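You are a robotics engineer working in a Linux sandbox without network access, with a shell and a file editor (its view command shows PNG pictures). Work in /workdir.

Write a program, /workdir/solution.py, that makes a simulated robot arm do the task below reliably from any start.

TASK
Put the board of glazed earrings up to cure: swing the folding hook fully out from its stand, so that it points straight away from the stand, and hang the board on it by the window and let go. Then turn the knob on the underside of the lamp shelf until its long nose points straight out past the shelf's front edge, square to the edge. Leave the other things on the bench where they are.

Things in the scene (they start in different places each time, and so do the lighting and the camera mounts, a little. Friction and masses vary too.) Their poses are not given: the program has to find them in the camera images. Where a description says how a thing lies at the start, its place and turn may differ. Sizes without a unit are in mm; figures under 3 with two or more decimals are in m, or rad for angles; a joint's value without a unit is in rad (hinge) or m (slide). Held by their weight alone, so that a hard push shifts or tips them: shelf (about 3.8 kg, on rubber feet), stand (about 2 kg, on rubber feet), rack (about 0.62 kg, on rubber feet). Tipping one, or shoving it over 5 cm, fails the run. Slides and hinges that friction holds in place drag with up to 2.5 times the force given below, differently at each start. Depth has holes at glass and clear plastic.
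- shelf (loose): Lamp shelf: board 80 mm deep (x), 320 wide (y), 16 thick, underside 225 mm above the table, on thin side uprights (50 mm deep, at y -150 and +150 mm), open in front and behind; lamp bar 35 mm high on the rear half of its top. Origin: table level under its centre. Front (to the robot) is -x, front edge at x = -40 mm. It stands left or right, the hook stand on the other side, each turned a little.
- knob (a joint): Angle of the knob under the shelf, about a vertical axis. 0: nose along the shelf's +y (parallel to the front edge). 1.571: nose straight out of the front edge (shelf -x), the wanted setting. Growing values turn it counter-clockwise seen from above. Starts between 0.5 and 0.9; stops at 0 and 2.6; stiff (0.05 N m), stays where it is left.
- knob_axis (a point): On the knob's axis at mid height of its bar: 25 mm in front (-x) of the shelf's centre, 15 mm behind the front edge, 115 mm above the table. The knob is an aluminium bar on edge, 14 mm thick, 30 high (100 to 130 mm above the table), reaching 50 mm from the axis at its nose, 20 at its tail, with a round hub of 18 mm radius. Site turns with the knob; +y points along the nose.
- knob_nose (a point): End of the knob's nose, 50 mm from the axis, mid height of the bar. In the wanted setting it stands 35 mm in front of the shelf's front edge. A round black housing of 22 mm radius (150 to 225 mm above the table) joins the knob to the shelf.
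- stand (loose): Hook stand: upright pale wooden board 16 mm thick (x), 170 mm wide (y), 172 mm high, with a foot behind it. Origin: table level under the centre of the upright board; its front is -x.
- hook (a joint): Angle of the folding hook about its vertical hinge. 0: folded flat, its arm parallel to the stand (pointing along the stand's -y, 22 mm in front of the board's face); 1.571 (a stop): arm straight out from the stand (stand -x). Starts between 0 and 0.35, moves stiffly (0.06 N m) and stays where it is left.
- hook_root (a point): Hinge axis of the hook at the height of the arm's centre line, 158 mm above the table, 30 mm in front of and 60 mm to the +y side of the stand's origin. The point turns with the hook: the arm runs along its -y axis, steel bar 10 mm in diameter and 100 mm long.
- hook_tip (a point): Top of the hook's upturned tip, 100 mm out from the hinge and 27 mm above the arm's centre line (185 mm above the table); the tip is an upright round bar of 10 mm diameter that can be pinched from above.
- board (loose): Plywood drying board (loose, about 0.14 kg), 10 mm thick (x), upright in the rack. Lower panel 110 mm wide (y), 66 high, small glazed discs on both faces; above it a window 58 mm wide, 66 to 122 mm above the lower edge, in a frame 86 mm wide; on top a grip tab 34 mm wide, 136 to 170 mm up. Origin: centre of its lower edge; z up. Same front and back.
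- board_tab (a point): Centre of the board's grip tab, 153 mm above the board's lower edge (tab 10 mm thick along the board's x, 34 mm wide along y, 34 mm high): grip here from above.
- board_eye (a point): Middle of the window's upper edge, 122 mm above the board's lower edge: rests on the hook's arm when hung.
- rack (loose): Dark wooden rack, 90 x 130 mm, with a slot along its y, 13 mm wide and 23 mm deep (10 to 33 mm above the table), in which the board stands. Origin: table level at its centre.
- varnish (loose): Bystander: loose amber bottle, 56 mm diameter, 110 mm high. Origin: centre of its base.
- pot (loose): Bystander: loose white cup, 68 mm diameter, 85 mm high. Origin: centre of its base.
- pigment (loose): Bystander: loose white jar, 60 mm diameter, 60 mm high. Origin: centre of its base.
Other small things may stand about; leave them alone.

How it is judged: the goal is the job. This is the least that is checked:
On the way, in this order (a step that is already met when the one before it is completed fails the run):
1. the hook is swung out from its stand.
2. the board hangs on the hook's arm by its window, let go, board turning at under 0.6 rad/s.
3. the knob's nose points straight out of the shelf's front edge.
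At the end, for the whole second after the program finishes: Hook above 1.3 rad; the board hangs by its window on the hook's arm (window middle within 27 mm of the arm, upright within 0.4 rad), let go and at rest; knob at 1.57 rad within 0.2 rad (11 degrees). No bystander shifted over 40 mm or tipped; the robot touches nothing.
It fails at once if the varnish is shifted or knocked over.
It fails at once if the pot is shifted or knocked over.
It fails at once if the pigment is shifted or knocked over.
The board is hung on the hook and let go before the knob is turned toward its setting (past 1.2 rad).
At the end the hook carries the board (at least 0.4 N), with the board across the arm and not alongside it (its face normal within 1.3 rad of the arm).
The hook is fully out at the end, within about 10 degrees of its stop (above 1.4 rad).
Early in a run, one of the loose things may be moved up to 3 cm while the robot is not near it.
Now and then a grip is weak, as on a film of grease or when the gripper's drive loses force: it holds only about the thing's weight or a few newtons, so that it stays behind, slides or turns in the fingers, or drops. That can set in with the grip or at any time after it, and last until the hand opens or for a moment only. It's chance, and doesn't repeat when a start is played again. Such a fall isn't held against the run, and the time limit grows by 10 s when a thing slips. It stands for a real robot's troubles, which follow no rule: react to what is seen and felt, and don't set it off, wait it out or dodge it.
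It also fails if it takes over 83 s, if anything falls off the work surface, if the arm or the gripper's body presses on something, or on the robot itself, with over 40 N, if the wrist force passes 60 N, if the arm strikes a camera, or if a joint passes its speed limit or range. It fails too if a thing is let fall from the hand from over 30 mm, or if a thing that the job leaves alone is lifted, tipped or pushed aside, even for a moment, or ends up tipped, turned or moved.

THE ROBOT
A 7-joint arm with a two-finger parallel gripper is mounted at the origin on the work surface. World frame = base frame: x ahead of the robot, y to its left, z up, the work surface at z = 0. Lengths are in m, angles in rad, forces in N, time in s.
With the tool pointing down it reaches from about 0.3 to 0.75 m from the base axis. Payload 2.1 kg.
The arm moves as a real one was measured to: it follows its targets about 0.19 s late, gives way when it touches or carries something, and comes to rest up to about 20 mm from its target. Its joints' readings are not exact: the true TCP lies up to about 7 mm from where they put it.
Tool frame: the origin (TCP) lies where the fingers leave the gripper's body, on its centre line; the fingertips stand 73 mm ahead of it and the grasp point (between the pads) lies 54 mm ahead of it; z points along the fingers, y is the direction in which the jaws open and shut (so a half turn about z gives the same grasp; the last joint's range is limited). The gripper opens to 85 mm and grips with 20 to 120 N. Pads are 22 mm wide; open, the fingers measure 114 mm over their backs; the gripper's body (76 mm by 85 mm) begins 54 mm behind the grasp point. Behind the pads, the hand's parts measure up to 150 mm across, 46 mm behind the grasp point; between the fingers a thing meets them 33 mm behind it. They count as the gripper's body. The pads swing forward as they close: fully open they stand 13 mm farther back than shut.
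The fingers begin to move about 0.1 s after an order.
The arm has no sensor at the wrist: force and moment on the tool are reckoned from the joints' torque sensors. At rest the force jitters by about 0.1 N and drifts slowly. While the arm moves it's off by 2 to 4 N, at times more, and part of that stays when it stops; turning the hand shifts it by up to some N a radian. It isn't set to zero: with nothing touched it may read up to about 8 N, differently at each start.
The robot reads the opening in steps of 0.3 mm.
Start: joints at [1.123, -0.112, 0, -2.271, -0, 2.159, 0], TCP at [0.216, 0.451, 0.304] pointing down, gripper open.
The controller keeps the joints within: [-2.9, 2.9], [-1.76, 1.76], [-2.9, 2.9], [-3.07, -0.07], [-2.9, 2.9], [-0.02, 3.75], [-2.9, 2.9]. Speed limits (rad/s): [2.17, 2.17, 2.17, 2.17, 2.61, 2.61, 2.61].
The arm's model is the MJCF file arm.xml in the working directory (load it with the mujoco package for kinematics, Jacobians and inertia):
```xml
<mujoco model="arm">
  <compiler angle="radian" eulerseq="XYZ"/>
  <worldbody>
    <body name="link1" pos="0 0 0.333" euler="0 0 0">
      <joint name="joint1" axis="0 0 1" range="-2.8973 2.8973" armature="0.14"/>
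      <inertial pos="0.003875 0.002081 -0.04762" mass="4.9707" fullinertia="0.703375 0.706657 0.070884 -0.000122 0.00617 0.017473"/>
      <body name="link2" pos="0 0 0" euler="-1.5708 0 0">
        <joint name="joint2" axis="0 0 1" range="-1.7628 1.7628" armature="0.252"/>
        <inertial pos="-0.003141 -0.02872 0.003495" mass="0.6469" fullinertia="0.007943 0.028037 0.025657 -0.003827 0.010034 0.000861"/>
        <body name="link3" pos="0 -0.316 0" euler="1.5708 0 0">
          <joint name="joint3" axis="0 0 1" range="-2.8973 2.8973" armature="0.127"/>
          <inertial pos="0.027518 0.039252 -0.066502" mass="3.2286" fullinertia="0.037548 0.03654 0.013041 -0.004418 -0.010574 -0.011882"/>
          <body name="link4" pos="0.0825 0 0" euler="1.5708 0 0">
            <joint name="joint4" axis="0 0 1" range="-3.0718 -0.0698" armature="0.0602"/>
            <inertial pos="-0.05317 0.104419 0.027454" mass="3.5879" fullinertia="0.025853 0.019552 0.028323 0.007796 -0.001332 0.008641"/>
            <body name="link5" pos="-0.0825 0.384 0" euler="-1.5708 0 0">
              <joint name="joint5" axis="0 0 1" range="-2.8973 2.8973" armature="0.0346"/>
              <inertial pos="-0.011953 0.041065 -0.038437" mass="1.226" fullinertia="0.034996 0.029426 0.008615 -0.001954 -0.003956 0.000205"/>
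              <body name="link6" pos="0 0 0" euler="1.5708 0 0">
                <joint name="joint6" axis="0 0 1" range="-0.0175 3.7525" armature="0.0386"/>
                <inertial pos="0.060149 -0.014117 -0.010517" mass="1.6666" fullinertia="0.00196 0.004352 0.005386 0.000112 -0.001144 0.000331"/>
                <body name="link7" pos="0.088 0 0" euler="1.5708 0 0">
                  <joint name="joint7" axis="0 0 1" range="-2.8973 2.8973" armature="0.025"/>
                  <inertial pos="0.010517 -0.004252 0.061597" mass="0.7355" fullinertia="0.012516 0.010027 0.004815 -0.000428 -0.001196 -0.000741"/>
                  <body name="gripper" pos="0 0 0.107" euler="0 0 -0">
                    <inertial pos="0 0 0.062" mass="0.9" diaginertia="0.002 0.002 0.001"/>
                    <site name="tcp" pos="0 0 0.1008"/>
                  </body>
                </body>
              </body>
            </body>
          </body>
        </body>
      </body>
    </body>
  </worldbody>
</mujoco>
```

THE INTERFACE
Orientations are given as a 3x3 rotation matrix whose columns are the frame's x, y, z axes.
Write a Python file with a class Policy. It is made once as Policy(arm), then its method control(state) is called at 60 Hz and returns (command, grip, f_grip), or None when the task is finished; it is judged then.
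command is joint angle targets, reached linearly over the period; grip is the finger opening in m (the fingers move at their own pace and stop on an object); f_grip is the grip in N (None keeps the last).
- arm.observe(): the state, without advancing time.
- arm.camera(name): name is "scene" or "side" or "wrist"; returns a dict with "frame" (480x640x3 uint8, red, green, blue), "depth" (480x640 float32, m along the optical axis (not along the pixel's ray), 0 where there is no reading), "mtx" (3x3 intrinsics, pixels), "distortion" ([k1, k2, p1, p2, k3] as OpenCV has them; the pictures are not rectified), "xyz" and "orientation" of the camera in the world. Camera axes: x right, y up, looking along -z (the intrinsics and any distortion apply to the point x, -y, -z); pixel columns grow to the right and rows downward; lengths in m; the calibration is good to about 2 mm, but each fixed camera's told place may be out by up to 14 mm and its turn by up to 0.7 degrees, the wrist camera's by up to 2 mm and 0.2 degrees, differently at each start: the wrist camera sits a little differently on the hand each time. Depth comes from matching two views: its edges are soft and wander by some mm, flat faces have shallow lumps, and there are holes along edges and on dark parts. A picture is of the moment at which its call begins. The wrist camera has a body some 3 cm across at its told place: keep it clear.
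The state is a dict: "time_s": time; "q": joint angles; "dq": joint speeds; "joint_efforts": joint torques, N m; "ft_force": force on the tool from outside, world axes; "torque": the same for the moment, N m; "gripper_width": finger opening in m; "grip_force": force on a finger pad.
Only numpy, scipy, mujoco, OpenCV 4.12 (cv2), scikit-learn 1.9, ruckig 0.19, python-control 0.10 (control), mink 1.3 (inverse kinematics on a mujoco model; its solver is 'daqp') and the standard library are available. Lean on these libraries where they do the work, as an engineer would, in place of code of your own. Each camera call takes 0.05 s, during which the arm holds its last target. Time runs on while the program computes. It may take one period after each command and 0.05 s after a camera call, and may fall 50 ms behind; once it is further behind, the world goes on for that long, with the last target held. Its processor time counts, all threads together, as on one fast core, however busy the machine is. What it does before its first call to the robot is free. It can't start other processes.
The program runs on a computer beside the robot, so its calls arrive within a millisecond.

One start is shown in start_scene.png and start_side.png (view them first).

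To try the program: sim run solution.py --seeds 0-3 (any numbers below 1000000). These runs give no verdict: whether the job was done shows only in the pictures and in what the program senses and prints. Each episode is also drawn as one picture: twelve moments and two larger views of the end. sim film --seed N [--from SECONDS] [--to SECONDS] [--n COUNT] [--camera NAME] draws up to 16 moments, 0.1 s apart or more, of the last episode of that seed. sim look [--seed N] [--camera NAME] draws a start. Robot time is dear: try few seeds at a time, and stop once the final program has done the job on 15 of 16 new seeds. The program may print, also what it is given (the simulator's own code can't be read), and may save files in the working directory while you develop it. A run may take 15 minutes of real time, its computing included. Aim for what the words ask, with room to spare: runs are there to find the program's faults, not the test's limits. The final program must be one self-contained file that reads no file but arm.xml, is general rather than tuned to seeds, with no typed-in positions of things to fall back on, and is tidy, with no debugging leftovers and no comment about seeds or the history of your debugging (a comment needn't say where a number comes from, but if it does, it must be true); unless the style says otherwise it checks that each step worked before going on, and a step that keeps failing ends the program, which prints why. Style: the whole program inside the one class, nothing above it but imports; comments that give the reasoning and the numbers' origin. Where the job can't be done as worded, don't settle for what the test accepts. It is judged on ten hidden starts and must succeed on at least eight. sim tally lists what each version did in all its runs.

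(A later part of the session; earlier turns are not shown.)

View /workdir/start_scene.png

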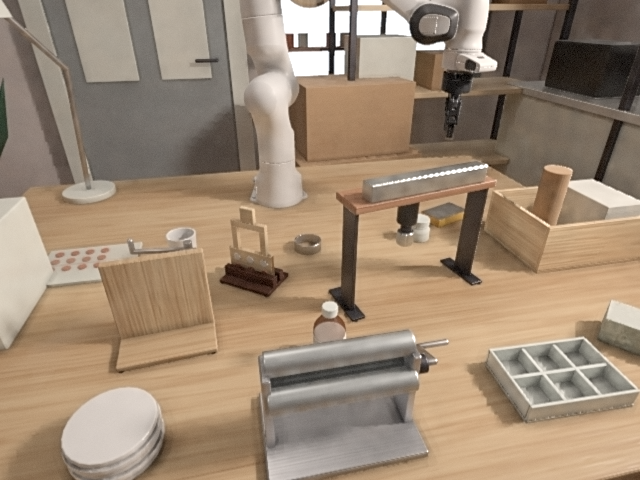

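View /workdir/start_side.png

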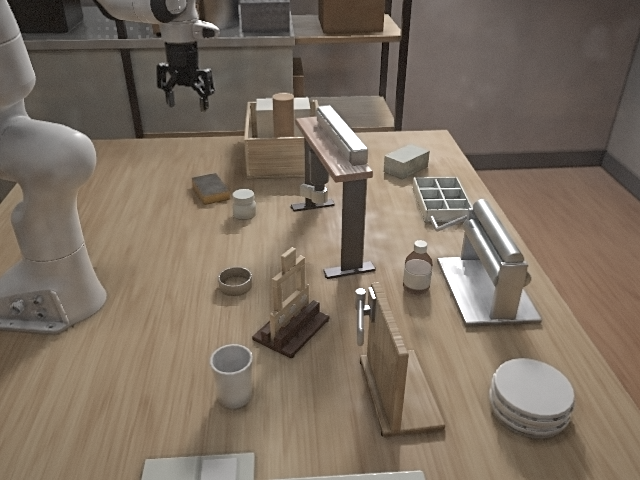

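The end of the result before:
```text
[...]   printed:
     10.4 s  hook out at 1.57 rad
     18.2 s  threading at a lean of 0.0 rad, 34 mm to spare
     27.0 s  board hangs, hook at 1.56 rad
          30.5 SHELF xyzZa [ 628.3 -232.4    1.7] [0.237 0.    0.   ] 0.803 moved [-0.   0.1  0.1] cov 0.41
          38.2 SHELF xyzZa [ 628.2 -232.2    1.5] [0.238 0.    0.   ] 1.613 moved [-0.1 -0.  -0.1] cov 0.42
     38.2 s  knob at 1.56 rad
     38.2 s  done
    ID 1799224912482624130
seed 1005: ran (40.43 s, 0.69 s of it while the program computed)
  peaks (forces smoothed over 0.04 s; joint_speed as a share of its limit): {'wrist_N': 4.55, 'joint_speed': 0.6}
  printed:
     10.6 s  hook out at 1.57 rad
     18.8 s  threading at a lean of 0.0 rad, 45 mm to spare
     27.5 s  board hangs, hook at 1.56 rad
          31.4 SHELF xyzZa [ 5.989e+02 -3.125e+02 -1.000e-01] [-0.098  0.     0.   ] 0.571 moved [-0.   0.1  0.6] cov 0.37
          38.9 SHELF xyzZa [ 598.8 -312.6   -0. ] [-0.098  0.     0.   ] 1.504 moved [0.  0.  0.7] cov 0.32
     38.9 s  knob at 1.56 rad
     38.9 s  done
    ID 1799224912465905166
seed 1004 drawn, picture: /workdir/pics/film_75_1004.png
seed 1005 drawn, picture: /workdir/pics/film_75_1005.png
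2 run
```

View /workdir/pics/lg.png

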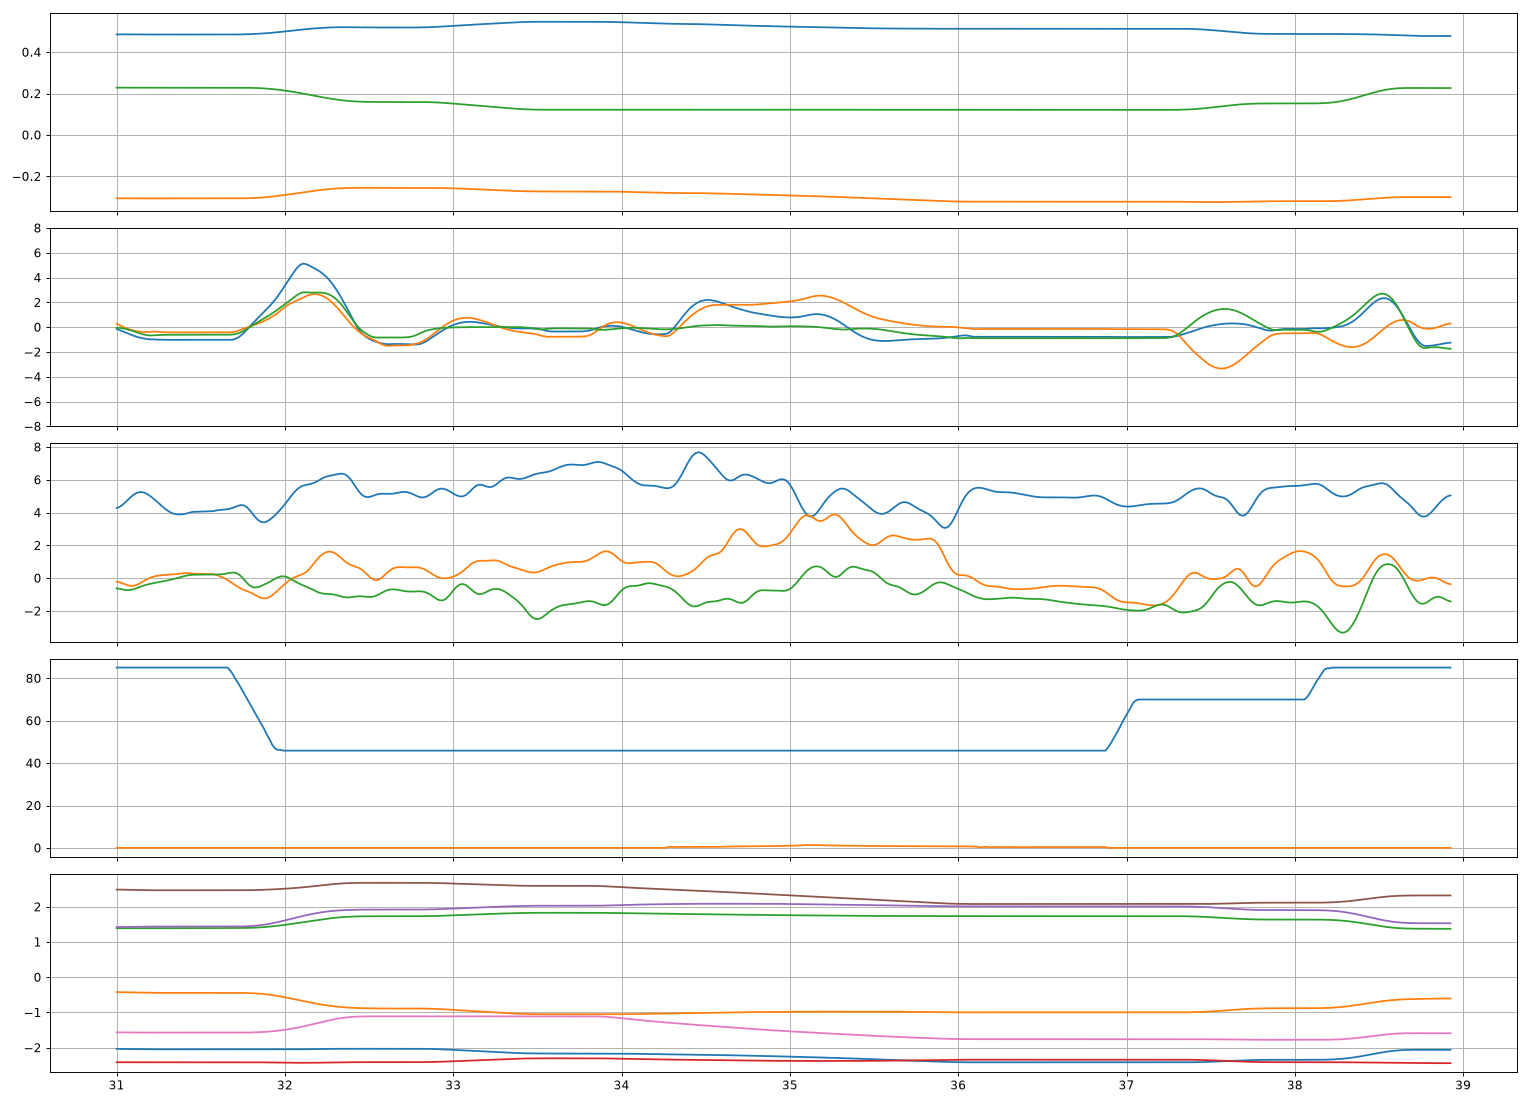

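```bash
cd /workdir && md5sum solution.py && wc -l solution.py && sim run solution.py --seeds 2000-2007 2>&1 | tail -120
```

```bash
cd /workdir && cat solution.py | head -520
```

```text
c1f77e3731b70b65f546d07631063a8d  solution.py
992 solution.py
seed 2000: ran (39.96 s, 0.61 s of it while the program computed)
  peaks (forces smoothed over 0.04 s; joint_speed as a share of its limit): {'wrist_N': 4.47, 'joint_speed': 0.54}
  printed:
     11.6 s  hook out at 1.55 rad
     19.1 s  threading at a lean of 0.0 rad, 45 mm to spare
     27.8 s  board hangs, hook at 1.57 rad
     38.5 s  knob at 1.52 rad
     38.5 s  done
seed 2001: ran (53.71 s, 4.58 s of it while the program computed)
  peaks (forces smoothed over 0.04 s; joint_speed as a share of its limit): {'wrist_N': 11.41, 'joint_speed': 0.59}
  printed:
     11.4 s  hook out at 1.57 rad
     13.4 s  hang the board: cannot see the board
     18.4 s  the board is 1 degrees from upright
     21.4 s  hang the board: the hand ran into something
     29.1 s  the board is 0 degrees from upright
     32.0 s  hang the board: the hand ran into something
     39.6 s  the board is 1 degrees from upright
     42.6 s  hang the board: the hand ran into something
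     52.1 s  hang the board: cannot see the board
     52.1 s  giving up: could not hang the board
seed 2002: ran (39.74 s, 0.62 s of it while the program computed)
  peaks (forces smoothed over 0.04 s; joint_speed as a share of its limit): {'wrist_N': 3.55, 'joint_speed': 0.54}
  printed:
     11.7 s  hook out at 1.56 rad
     20.0 s  threading at a lean of 0.0 rad, 45 mm to spare
     28.5 s  board hangs, hook at 1.56 rad
     38.3 s  knob at 1.57 rad
     38.3 s  done
seed 2003: ran (41.09 s, 0.64 s of it while the program computed)
  peaks (forces smoothed over 0.04 s; joint_speed as a share of its limit): {'wrist_N': 5.43, 'joint_speed': 0.55}
  printed:
     11.8 s  hook out at 1.56 rad
     20.1 s  threading at a lean of 0.0 rad, 46 mm to spare
     28.8 s  board hangs, hook at 1.56 rad
     39.7 s  knob at 1.58 rad
     39.7 s  done
seed 2004: ran (40.31 s, 0.54 s of it while the program computed)
  peaks (forces smoothed over 0.04 s; joint_speed as a share of its limit): {'wrist_N': 3.8, 'joint_speed': 0.53}
  printed:
     11.3 s  hook out at 1.56 rad
     19.6 s  threading at a lean of 0.0 rad, 45 mm to spare
     28.4 s  board hangs, hook at 1.56 rad
     38.9 s  knob at 1.57 rad
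     38.9 s  done
seed 2005: ran (49.68 s, 0.72 s of it while the program computed)
  peaks (forces smoothed over 0.04 s; joint_speed as a share of its limit): {'wrist_N': 8.69, 'joint_speed': 0.6}
  printed:
     10.4 s  hook out at 1.56 rad
     17.6 s  hang the board: the grip is weak
     27.2 s  threading at a lean of 0.0 rad, 44 mm to spare
     35.9 s  board hangs, hook at 1.56 rad
     40.0 s  turn the knob: out of reach
     41.8 s  turn the knob: out of reach
     43.7 s  turn the knob: out of reach
     45.6 s  turn the knob: out of reach
     47.4 s  turn the knob: out of reach
     48.4 s  giving up: could not turn the knob
seed 2006: ran (39.51 s, 0.66 s of it while the program computed)
  peaks (forces smoothed over 0.04 s; joint_speed as a share of its limit): {'wrist_N': 5.33, 'joint_speed': 0.6}
  printed:
     10.5 s  hook out at 1.56 rad
     19.0 s  threading at a lean of 0.0 rad, 16 mm to spare
     27.4 s  board hangs, hook at 1.56 rad
     38.1 s  knob at 1.60 rad
     38.1 s  done
seed 2007: ran (50.31 s, 0.49 s of it while the program computed)
  peaks (forces smoothed over 0.04 s; joint_speed as a share of its limit): {'wrist_N': 7.79, 'joint_speed': 0.58}
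  printed:
     11.5 s  hook out at 1.56 rad
     19.1 s  hang the board: the grip is weak
     29.1 s  threading at a lean of 0.3 rad, 17 mm to spare
     38.0 s  board hangs, hook at 1.57 rad
     48.9 s  knob at 1.56 rad
     48.9 s  done
seed 2000 drawn, picture: /workdir/pics/film_83_2000.png
seed 2001 drawn, picture: /workdir/pics/film_83_2001.png
seed 2002 drawn, picture: /workdir/pics/film_83_2002.png
seed 2003 drawn, picture: /workdir/pics/film_83_2003.png
seed 2004 drawn, picture: /workdir/pics/film_83_2004.png
seed 2005 drawn, picture: /workdir/pics/film_83_2005.png
seed 2006 drawn, picture: /workdir/pics/film_83_2006.png
seed 2007 drawn, picture: /workdir/pics/film_83_2007.png
8 run
```

```text
from contextlib import suppress

import cv2
import mink
import mujoco
import numpy as np
from scipy.ndimage import gaussian_filter1d
from scipy.optimize import least_squares
from scipy.spatial import cKDTree
from scipy.spatial.transform import Rotation
from sklearn.cluster import DBSCAN


class Policy:
    """Swings the hook out, hangs the board on it and turns the knob.

    The job is one generator that yields once per control period. The fixed
    cameras say roughly where things are. Each step measures its object with
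    the wrist camera just before touching it, and again afterwards to check.

    Poses are 4x4 matrices. The "hand" frame is the tool frame moved to the
    grasp point. Units are m, rad, N and s unless marked.
    """

    class Setback(Exception):
        """One attempt at a step went wrong; the step may be tried again."""

    class OutOfReach(Setback):
        """Raised while planning, before the arm has moved."""

    class Slip(Setback):
        """The grip on the board has failed."""

    # ---- The arm -----------------------------------------------------------
    RATE = 60
    GRASP_AHEAD = 0.054
    # Zero errors of the joint readings, fitted so that the table lies flat
    # at z = 0 in wrist pictures taken from many poses.
    JOINT_ZERO = np.array([0, 0.0045, 0.0043, 0.0009, 0.0168, -0.0092, -0.019])
    # A joint and a Cartesian spring and damper, dry friction, an uncompensated
    # load and a dead time: this model matches recorded free motions of the arm.
    # Friction and load are a constant plus a share of the gravity torque.
    JOINT_K = np.array([40, 30, 50, 25, 35, 25, 10.0])
    JOINT_D = np.array([4, 6, 5, 5, 3, 2, 1.0])
    TOOL_K = np.array([400, 400, 400, 15, 15, 15.0])
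    TOOL_D = np.array([37, 37, 37, 2, 2, 2.0])
    FRICTION = np.array([[0.76, 0.55, 0.68, 0.73, 0.71, 0.76, 0.44], [0, 0.018, 0.01, 0.009, 0, 0, 0]])
    LOAD = np.array([[0, -1.07, 0.07, -0.4, 0.11, 0.01, 0.1], [0, 0.03, 0.048, 0.059, 0.07, 0.051, 0]])
    LEAD = 5                    # the dead time in periods
    JOINT_SPEED = 1.3           # 60 % of the lowest speed limit
    FAST, SLOW = 0.45, 0.09     # hand speeds in the open and next to things
    BUMP = 15.0                 # well over the force reading's error in motion
    TRAVEL_Z = 0.33             # fingertips pass 35 mm over the lamp bar (276 mm)
    OPEN = 0.085

    # ---- Shapes, from the task's description unless marked -----------------
    # A part is a box in mm: centre, half sizes, then a radius added around its
    # upright edges and a radius added all round. "arm" parts turn about "pivot".
    STAND = dict(
        body=[(0, 0, 86, 8, 85, 86, 0, 0),
              (-12, 60, 156, 4, 15, 16, 0, 0),      # hinge plate and knuckle,
              (-30, 60, 158, 0, 0, 18, 8, 0)],      # sized from depth pictures
        arm=[(0, -50, 158, 0, 50, 0, 0, 5),
             (0, -100, 169, 0, 0, 11, 0, 5)],
        pivot=(-0.030, 0.060), sense=-1, travel=1.571)
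    BOARD = dict(
        body=[(0, 0, 33, 5, 55, 33, 0, 0),
              (0, 36, 94, 5, 7, 28, 0, 0),
              (0, -36, 94, 5, 7, 28, 0, 0),
              (0, 0, 129, 5, 43, 7, 0, 0),
              (0, 0, 153, 5, 17, 17, 0, 0)])
    SHELF = dict(
        body=[(0, 0, 233, 40, 160, 8, 0, 0),
              (20, 0, 258, 17, 145, 17, 0, 0),      # lamp bar: length and depth estimated
              (0, 150, 113, 25, 3, 112, 0, 0),
              (0, -150, 113, 25, 3, 112, 0, 0),
              (-25, 0, 187, 0, 0, 37, 22, 0)],
        arm=[(0, 15, 115, 7, 35, 15, 0, 0),
             (0, 0, 115, 0, 0, 15, 18, 0)],
        pivot=(-0.025, 0.0), sense=1, travel=2.6)
    # In the hand frame: linkage, body, wrist and camera (the last two estimated).
    HAND = dict(
        body=[(0, 0, -49, 19, 68, 16, 0, 0),
              (0, 0, -105, 38, 43, 51, 0, 0),
              (0, 0, -240, 0, 0, 85, 60, 0),
              (-65, 0, -128, 33, 20, 25, 0, 0)])
    OUT = 1.571                 # wanted angle of both hook and knob
    ARM_Z, TIP_REACH = 0.158, 0.100
    SILL, EYE = 0.066, 0.122    # the window's lower and upper edge on the board
    FORK = 0.046                # jaw opening at the knob: the slanting nose takes 27 mm

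    def __init__(self, arm):
        self.arm = arm
        self.model = mujoco.MjModel.from_xml_path("arm.xml")
        self.data = mujoco.MjData(self.model)
        self.config = mink.Configuration(self.model)
        self.reach_task = mink.FrameTask("tcp", "site", 1.0, 0.3)
        # To begin with, the spare freedom keeps joint 3 near zero: elbow up.
        self.posture_task = mink.PostureTask(self.model, [0, 0, 0.01, 0, 0, 0, 0])
        self.posture_task.set_target(np.zeros(7))
        # Folded right up, the arm can press on its own shoulder. With the margin
        # kept to all limits, this stops the elbow at -2.92 rad.
        self.model.jnt_range[3, 0] = -3.0
        self.limits = [mink.ConfigurationLimit(self.model, min_distance_from_limits=0.08)]
        self.rays = {}
        self.eye = None             # where the latest wrist picture was taken from
        self.trim = np.zeros(7)     # integral of the tracking error
        self.soft = False           # in contact: leave errors to the arm's spring
        self.trail = None           # joint path of a move that ran into something
        self.board = None
        self.held = None            # the board's pose in the hand, while it is there
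        self.by_faces = True        # the jaws are on the tab's faces, not its edges
        self.unracked = False       # the board is no longer in its rack
        self.at_shelf = False
        self.grip, self.force = self.OPEN, 20.0
        self.job = self.run()

    def control(self, state):
        self.state = state
        self.q = state["q"] + self.JOINT_ZERO
        try:
            next(self.job)
        except StopIteration:
            return None
        return self.command, self.grip, self.force

    def say(self, text):
        print(f"{self.state['time_s']:5.1f} s  {text}")

    # ======================================================================
    # The job
    # ======================================================================
    def run(self):
        self.goal = self.q.copy()
        self.command = self.state["q"].copy()
        steps = [("find the things", self.survey), ("swing the hook out", self.swing_hook),
                 ("hang the board", self.hang_board), ("keep the hook out", self.keep_hook_out),
                 ("turn the knob", self.turn_knob)]
        for name, step in steps:
            for _ in range(5):
                try:
                    yield from step()
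                    break
                except self.Setback as why:
                    self.say(f"{name}: {why}")
                    with suppress(self.Setback):
                        yield from self.back_off()
            else:
                self.say(f"giving up: could not {name}")
                return
        self.say("done")

    def back_off(self):
        """Retrace a move that ran into something; an empty hand then draws clear."""
        trail, self.trail = self.trail, None
        if self.held is None and self.grip == 0:
            self.goal = self.q.copy()
            yield from self.fingers(self.state["gripper_width"] + 0.025)
        elif trail is not None:
            yield from self.follow(trail[::-1], np.arange(len(trail)) / self.RATE, self.SLOW, guard=False)
        hand = self.fk(self.goal)
        if self.held is None and hand[2, 3] < 0.24:
            yield from self.move([hand @ self.pose((0, 0, -0.05))], 0.15, guard=False)

    def survey(self):
        """Rough poses from the fixed cameras: the tallest thing first."""
        yield
        told = self.arm.camera("wrist")
        self.eye_in_hand = (np.linalg.inv(self.fk(self.state["q"]))
                            @ self.matrix(told["orientation"], told["xyz"]))
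        points = np.vstack([self.fixed_cloud("scene"), self.fixed_cloud("side")])
        # Keep what stands in front of the robot and within its reach, less the hand.
        reach = np.hypot(points[:, 0], points[:, 1])
        from_hand = np.linalg.norm(points[:, :2] - self.fk(self.q)[:2, 3], axis=1)
        standing = (points[:, 0] > 0.2) & (from_hand > 0.1) & (points[:, 2] > 0.04)
        self.bench = points[standing & (reach < 0.9)]
        points = points[standing & (reach < 0.82)]
        self.shelf = self.find(points, self.SHELF, "shelf")
        points = points[self.distance(self.SHELF, self.shelf, points, self.OUT) > 0.03]
        self.stand, self.hook = self.find(points, self.STAND, "stand"), 0.0
        points = points[self.distance(self.STAND, self.stand, points, self.hook) > 0.03]
        # The shelf can hide the board; the wrist camera then looks for it later.
        with suppress(self.Setback):
            self.board = self.find(points, self.BOARD, "board")
            self.bench = self.bench[self.distance(self.BOARD, self.board, self.bench) > 0.03]

    # ---- Hook --------------------------------------------------------------
    def swing_hook(self):
        yield from self.inspect_stand()
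        if self.hook < self.OUT - 0.08:
            # Near the stand there is no room for a finger behind the tip, so the
            # jaws close along the arm; further out they close across it.
            folded = self.hook < 0.7
            spin = 0.0 if folded else np.pi / 2

            def pinch(angle):
                # The fingertips, 19 mm past the grasp point, stay 6 mm over the arm.
                return (self.joint_frame(self.STAND, self.stand, angle)
                        @ self.hand((0, -self.TIP_REACH, 0.188), spin))

            # The stand may be moved meanwhile: look again from above the tip, and
            # once more with the fingers around it, if they do not hide the stand then.
            yield from self.move([self.raised(pinch(self.hook), 0.045)], 0.3)
            self.grip = 0.036
            self.measure_stand((yield from self.wrist_cloud()))
            aim = pinch(self.hook)
            yield from self.move([self.raised(aim, 0.04), aim], self.SLOW)
            if folded:
                self.measure_stand((yield from self.wrist_cloud()))
            if np.linalg.norm((pinch(self.hook) - aim)[:3, 3]) > 0.005:
                raise self.Setback("the stand has moved")
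            width = yield from self.fingers(0.0, 20)
            if not 0.006 < width < 0.014:
                raise self.Setback("missed the hook's tip")
            # Aim 3 mm past the stop: the hinge's drag holds the yielding arm back.
            arc = np.linspace(self.hook, self.OUT + 0.03, 24)[1:]
            yield from self.move([pinch(a) for a in arc], 0.07, soft=True)
            yield from self.fingers(0.032)
            yield from self.move([self.raised(pinch(self.OUT), 0.05)], 0.15)
            yield from self.inspect_stand()
        if self.hook < self.OUT - 0.08:
            raise self.Setback(f"the hook stands at {self.hook:.2f} rad")
        self.say(f"hook out at {self.hook:.2f} rad")

    def inspect_stand(self):
        self.grip = self.OPEN
        yield from self.travel(self.view(self.stand, (-0.065, 0.02, 0.15), 0.15, 0.28))
        self.around_hook = points = yield from self.wrist_cloud()
        self.stand = self.find(points, self.STAND, "stand", self.stand)
        self.measure_stand(points)

    def measure_stand(self, points):
        self.stand, self.hook = self.fit_jointed(points, self.STAND, self.stand, "hook")

    # ---- Board -------------------------------------------------------------
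    def hang_board(self):
        if self.held is None and not self.unracked:
            yield from self.pick_from_rack()
        elif self.held is None:
            yield from self.pick_up_fallen()
        if self.held is not None:
            yield from self.thread()
        yield from self.check_hanging()

    def keep_hook_out(self):
        """A falling board can knock the hook back."""
        if self.hook < self.OUT - 0.1:
            yield from self.swing_hook()

    def pick_from_rack(self):
        self.grip = self.OPEN
        if self.board is None:
            between = self.pose((self.stand + self.shelf)[:3, 3] / 2)
            yield from self.travel(self.view(between, (-0.06, 0, 0.12), 0.15, 0.42))
            self.board = self.find(self.loose((yield from self.wrist_cloud())), self.BOARD, "board")
        yield from self.travel(self.view(self.board, (0, 0, 0.12), 0.2, 0.32))
        points = self.loose((yield from self.wrist_cloud()))
        try:
            rough = self.find(points, self.BOARD, "board", self.board)
        except self.Setback:
            self.unracked = True
            raise
        self.board = racked = self.fit(points[points[:, 2] > 0.04], self.BOARD, rough, "xyzYZ")[0]
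        self.around_hook = self.around_hook[self.distance(self.BOARD, racked, self.around_hook) > 0.02]

        # The jaws close on the tab's faces, so the camera lies to one side. On the
        # shelf's side it leaves joint 7 more range at the hook, if there is room.
        side = np.sign(self.stand[1, 3] - self.shelf[1, 3])
        for spin in (side * np.pi / 2, -side * np.pi / 2):
            hold = self.face_hold(spin)
            camera = (racked @ hold @ self.eye_in_hand)[None, :3, 3]
            if self.distance(self.SHELF, self.shelf, camera)[0] > 0.07:
                break
        self.grip = 0.04
        yield from self.travel(self.raised(racked @ hold, 0.06))
        yield from self.take(hold, by_faces=True)
        # 35 mm clears the 23 mm slot. If the board slides or the pads go slack on
        # the way, it can still be put back and gripped afresh.
        try:
            yield from self.move([self.raised(racked @ hold, 0.035)], self.SLOW, soft=True)
            yield from self.measure_hold()
        except self.Slip:
            self.board, self.unracked = racked, False
            raise
        if np.linalg.norm((hold @ self.held)[:3, 3]) > 0.005 or self.state["grip_force"] < 20:
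            yield from self.move([racked @ np.linalg.inv(self.held)], 0.06, soft=True)
            self.board, self.held = racked, None
            raise self.Setback("the grip is weak")

    def face_hold(self, spin):
        """Hand on the tab's faces, its fingertips 12 mm above the window."""
        return self.hand((0, 0, 0.153), spin)

    def edge_hold(self, slant):
        """Hand on the tab's edges, slanting in over the board's -x face. The pads'
        lowest corners stop 1.5 mm short of the far face, which may be on the table."""
        # The more it slants, the higher up the tab it grips, to pass over the hook's tip.
        tips = (0.0035 - 0.011 * np.cos(slant), 0, 0.140 + 0.018 * np.sin(slant) ** 2)
        return self.hand(tips, 0.0, slant) @ self.pose((0, 0, -0.019))

    def take(self, hold, by_faces):
        yield from self.move([self.board @ hold], self.SLOW)
        # The narrow edges need the harder grip, to carry the board's moment, and
        # they sink some mm into the pads.
        least, most, force = (0.006, 0.014, 60) if by_faces else (0.024, 0.038, 80)
        width = yield from self.fingers(0.0, force)
        if not least < width < most:
            raise self.Setback("missed the board's tab")
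        self.held, self.by_faces = np.linalg.inv(hold), by_faces

    def pick_up_fallen(self):
        """Find the board wherever it has come to rest and take it by the tab."""
        self.grip = self.OPEN
        spot = self.pose((self.board @ (0, 0, 0.085, 1))[:3] * (1, 1, 0))
        # A standing board shows no face from its own plane, so try several sides.
        for heading, tilt in ((0.0, 0.15), (0.9, 0.3), (-0.9, 0.3)):
            with suppress(self.Setback):
                yield from self.travel(self.view(spot @ self.pose(yaw=heading), (0, 0, 0.05), tilt, 0.52))
                wide = yield from self.wrist_cloud()
                rough = self.find_fallen(self.loose(wide), spot, 0.33)
                centre = self.pose((rough @ (0, 0, 0.085, 1))[:3] * (1, 1, 0), heading)
                yield from self.travel(self.view(centre, (0, 0, 0.06), tilt, 0.41))
                close = yield from self.wrist_cloud()
                self.board = self.find_fallen(self.loose(close), centre, 0.13)
                break
        else:
            raise self.Setback("cannot see the board")
        if self.hanging():
            return
        self.say(f"the board is {np.degrees(np.arccos(self.board[2, 2])):.0f} degrees from upright")
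        # The fixed cameras' rougher points only fill in beyond what was just seen.
        beyond = self.bench[np.linalg.norm(self.bench[:, :2] - centre[:2, 3], axis=1) > 0.17]
        things = self.thin(np.vstack([wide, close, beyond]), 0.005)
        things = things[(things[:, 2] > 0.006) & (self.distance(self.BOARD, self.board, things) > 0.008)]
        holds = [(self.face_hold(np.pi / 2), True)] + [(self.edge_hold(s), False) for s in np.arange(0, 1.6, 0.155)]
        holds += [(self.pose(yaw=np.pi) @ hold, by_faces) for hold, by_faces in holds]
        # Best is the hold that keeps the hand nearest upright, both here and at the hook.
        holds.sort(key=lambda h: round(max((self.board @ h[0])[2, 2], h[0][2, 2]), 2))
        for hold, by_faces in holds:
            grasp = self.board @ hold
            short = grasp @ self.pose((0, 0, -0.04))
            opening = 0.036 if by_faces else 0.054
            fingers = [(0, side * (500 * opening + 7), -5, 11, 7, 22, 0, 0) for side in (1, -1)]
            hand = dict(body=self.HAND["body"] + fingers)
            way = [self.raised(short, h) for h in (0.2, 0.15, 0.1, 0.05, 0)] + [grasp]
            # Tilted past 60 degrees, the wrist would come down on the table.
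            if grasp[2, 2] > -0.5 or self.clearance(hand, way, things) < 0.003:
                continue
            with suppress(self.OutOfReach):
                self.grip = opening
                yield from self.reconfigure([self.raised(short, 0.05), short, grasp, self.raised(grasp, 0.2)])
                yield from self.move([short], 0.15)
                yield from self.take(hold, by_faces)
                yield from self.move([self.raised(grasp, 0.03)], 0.06, soft=True)
                yield from self.move([self.raised(grasp, 0.2)], 0.25)
                yield from self.measure_hold()
                return
        raise self.Setback("no way to get hold of the fallen board")

    def measure_hold(self):
        """See how the board sits in the jaws; it can only slide in their plane."""
        points = yield from self.wrist_cloud(steep=40 if self.by_faces else 10)
        self.check_grip()
        hand = self.fk(self.q)
        seen, free = points, "xzY"
        if self.by_faces:
            # The camera sees the board edge-on: keep a strip down the middle of that edge.
            local = self.apply(np.linalg.inv(hand), points)
            seen, free = points[(abs(local[:, 1]) < 0.0025) & (local[:, 2] < 0.16)], "yzX"
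        if len(seen):
            fits = [self.fit(seen, self.BOARD, hand @ self.held @ self.pose((0, 0, -slid)), free)[0]
                    for slid in (0.0, 0.012, 0.024)]
            hits = [np.sum(self.distance(self.BOARD, f, seen, eye=self.eye) < 0.0015) for f in fits]
            self.held = np.linalg.inv(hand) @ fits[np.argmax(hits)]
        return points

    def check_grip(self):
        if self.held is not None and self.state["gripper_width"] < 0.005:
            self.board, self.held, self.unracked = self.fk(self.q) @ self.held, None, True
            raise self.Slip("the board slipped out")

    def on_hook(self, reach, height, lean=0.0):
        """Board pose with the window's sill this far out along the hook and this
        high, its top leaning away from the stand."""
        hook = self.joint_frame(self.STAND, self.stand, self.hook) @ self.pose(yaw=np.pi / 2)
        return hook @ self.pose((-reach, 0, height), pitch=-lean) @ self.pose((0, 0, -self.SILL))

    def hang_reach(self):
        """Mid arm, where the opened fingers clear both tip and knuckle. A hand that
        holds the edges may lie level, and then its palm needs more room at the tip."""
        return 0.055 if self.by_faces else 0.068

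    def hung(self):
        """Where the board is let go: the window's top 1 mm over the arm, not pressing on it."""
        return self.on_hook(self.hang_reach(), self.ARM_Z + 0.006 - (self.EYE - self.SILL))

    def threading(self, lean):
        """Board poses: above the entry, the entry outside the tip, and on to mid arm.

        The sill passes 11 mm under the arm, which leaves the window's top 13 mm
        over the tip. A leaning board slides in along its own plane and is then
        righted about its lower edge, which so stays high until it is well inside.
        """
        height = 0.142
        entry = self.TIP_REACH + (0.034 - 0.022 * lean) / np.cos(lean) - 0.016 * np.tan(lean)
        sills = [(entry + d * np.sin(lean), height + d * np.cos(lean), lean) for d in (0.085, 0.04, 0.02, 0)]
        sills += [(self.hang_reach() + self.SILL * np.sin(a), height, a) for a in np.linspace(lean, 0, 6)]
        return [self.on_hook(*sill) for sill in sills]

    def hands(self, boards):
        return [board @ np.linalg.inv(self.held) for board in boards]

    def carry_to_hook(self):
        """Bring the board above the hook. It goes on upright, unless something under
        the hook reaches its path; then it leans. Returns the lean."""
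        # The hanging board's lower edge is at 41 mm: anything lower is harmless.
        points = self.around_hook[self.around_hook[:, 2] > 0.04]
        clutter = points[(points[:, 2] < 0.13) & (self.distance(self.STAND, self.stand, points) > 0.02)]
        stand = points[self.distance(self.STAND, self.stand, points, self.hook) < 0.004]
        options = []
        for held in (self.held, self.held @ self.pose(yaw=np.pi)):
            for lean in (0.0, 0.3, 0.4, 0.5, 0.6, 0.7):
                boards = self.threading(lean)
                boards += [(boards[3] + boards[4]) / 2, self.hung()]
                room = min(self.clearance(self.BOARD, boards, clutter),
                           self.clearance(self.HAND, [b @ np.linalg.inv(held) for b in boards], stand))
                options.append((room, lean, held))
        # 12 mm is room enough; among such ways the sort keeps the simplest first.
        for room, lean, self.held in sorted(options, key=lambda option: -min(option[0], 0.012)):
            if room < 0.002:
                break
            boards = self.threading(lean)
            # Carried with its lower edge at 210 mm, the board passes over the hook's tip.
            way = self.hands([self.raised(boards[0], 0.21 - boards[0][2, 3]), *boards, self.hung()])
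            with suppress(self.OutOfReach):
                if self.unracked:
                    yield from self.reconfigure(way, 0.42)
                else:
                    yield from self.travel(way[0], 0.21 + np.linalg.norm(self.held[:3, 3]), 0.35, then=way[1:])
                self.say(f"threading at a lean of {lean} rad, {min(room, 0.1) * 1000:.0f} mm to spare")
                return lean
        raise self.Setback("no clear way onto the hook")

    def thread(self):
        lean = yield from self.carry_to_hook()
        try:
            # Board and hook are measured anew before each stretch, since the board
            # can slide in the jaws at any time.
            for stretch, speed in ((slice(0, 4), 0.16), (slice(3, None), 0.07)):
                points = yield from self.measure_hold()
                if self.by_faces:
                    board = self.fk(self.q) @ self.held
                    self.measure_stand(points[self.distance(self.BOARD, board, points) > 0.01])
                yield from self.move(self.hands(self.threading(lean)[stretch]), speed)
        except self.Setback:
            # Leave the way it came: lifting straight up could catch the hook.
            if self.held is not None:
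                yield from self.back_off()
                yield from self.move(self.hands(self.threading(lean)[:1]), 0.1, guard=False)
            raise
        # From here the board ends up on the arm even if it slips or meets it early.
        with suppress(self.Setback):
            yield from self.measure_hold()
            yield from self.move(self.hands([self.hung()]), 0.05, lag=0.01)
            yield from self.settle()
        self.board, self.held, self.unracked, self.trail = self.hung(), None, True, None
        yield from self.ease_open()
        yield from self.move([self.fk(self.goal) @ self.pose((0, 0, -0.06))], 0.12)

    def hanging(self):
        """Whether the board, as last seen, hangs across the arm by its window."""
        hook = self.joint_frame(self.STAND, self.stand, self.hook)
        board = np.linalg.inv(hook) @ self.board
        aside, along, height = (board @ (0, 0, self.EYE, 1))[:3]
        return (abs(aside) < 0.024 and 0 < -along < self.TIP_REACH and abs(height - self.ARM_Z - 0.005) < 0.01
                and board[2, 2] > np.cos(0.37) and abs(board[1, 0]) > np.cos(1.0))

    def check_hanging(self):
        self.grip = self.OPEN
        yield from self.travel(self.view(self.stand, (-0.07, 0.04, 0.14), 0.3, 0.3))
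        points = yield from self.wrist_cloud()
        points = points[points[:, 2] > 0.03]
        self.board = self.fit(self.loose(points), self.BOARD, self.board, "xyzXYZ", scales=(0.012, 0.005, 0.002))[0]
        self.measure_stand(points[self.distance(self.BOARD, self.board, points) > 0.005])
        if self.coverage(points, self.BOARD, self.board) < 0.7 or not self.hanging():
            raise self.Setback("the board is not on the hook")
        self.say(f"board hangs, hook at {self.hook:.2f} rad")

    # ---- Knob --------------------------------------------------------------
    def turn_knob(self):
        if not self.at_shelf:
            # Planned for the longest push, from 0.5 rad.
            yield from self.reconfigure([self.knob_view()] + self.knob_sweep(0.5)[::5] + [self.knob_view()])
            self.at_shelf = True
        knob = yield from self.inspect_shelf()
        if abs(knob - self.OUT) > 0.09:
            sweep = self.knob_sweep(knob)
            self.grip, self.force = self.FORK, 60.0
            yield from self.move([sweep[0] @ self.pose((0, 0, -0.05))], 0.25)
            yield from self.move(sweep[:1], self.SLOW)
            yield from self.move(sweep[1:], 0.03, lag=0.014)
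            yield from self.settle()
            # Take the pad 12 mm off the nose before drawing back, so as not to drag it.
            yield from self.fingers(self.FORK + 0.024)
            yield from self.move([sweep[-1] @ self.pose((0, 0, -0.04))], 0.12)
            knob = yield from self.inspect_shelf()
        if abs(knob - self.OUT) > 0.09:
            raise self.Setback(f"the knob stands at {knob:.2f} rad")
        self.say(f"knob at {knob:.2f} rad")

    def knob_sweep(self, knob):
        """Hand poses that push the nose from this angle to its setting.

        The hand cannot line up with a nose that lies close along the shelf, so it
        forks the nose at a slant, pushes it with one pad and squares up on the way.
        Nothing is clamped, so aiming errors put no strain on the shelf.
        """
        way = np.sign(self.OUT - knob)
        first = (knob - 0.25 * way, np.clip(knob, self.OUT - 0.5, self.OUT + 0.5))
        # Pushed just to the setting, the knob was measured to stop about 0.04 rad short.
```

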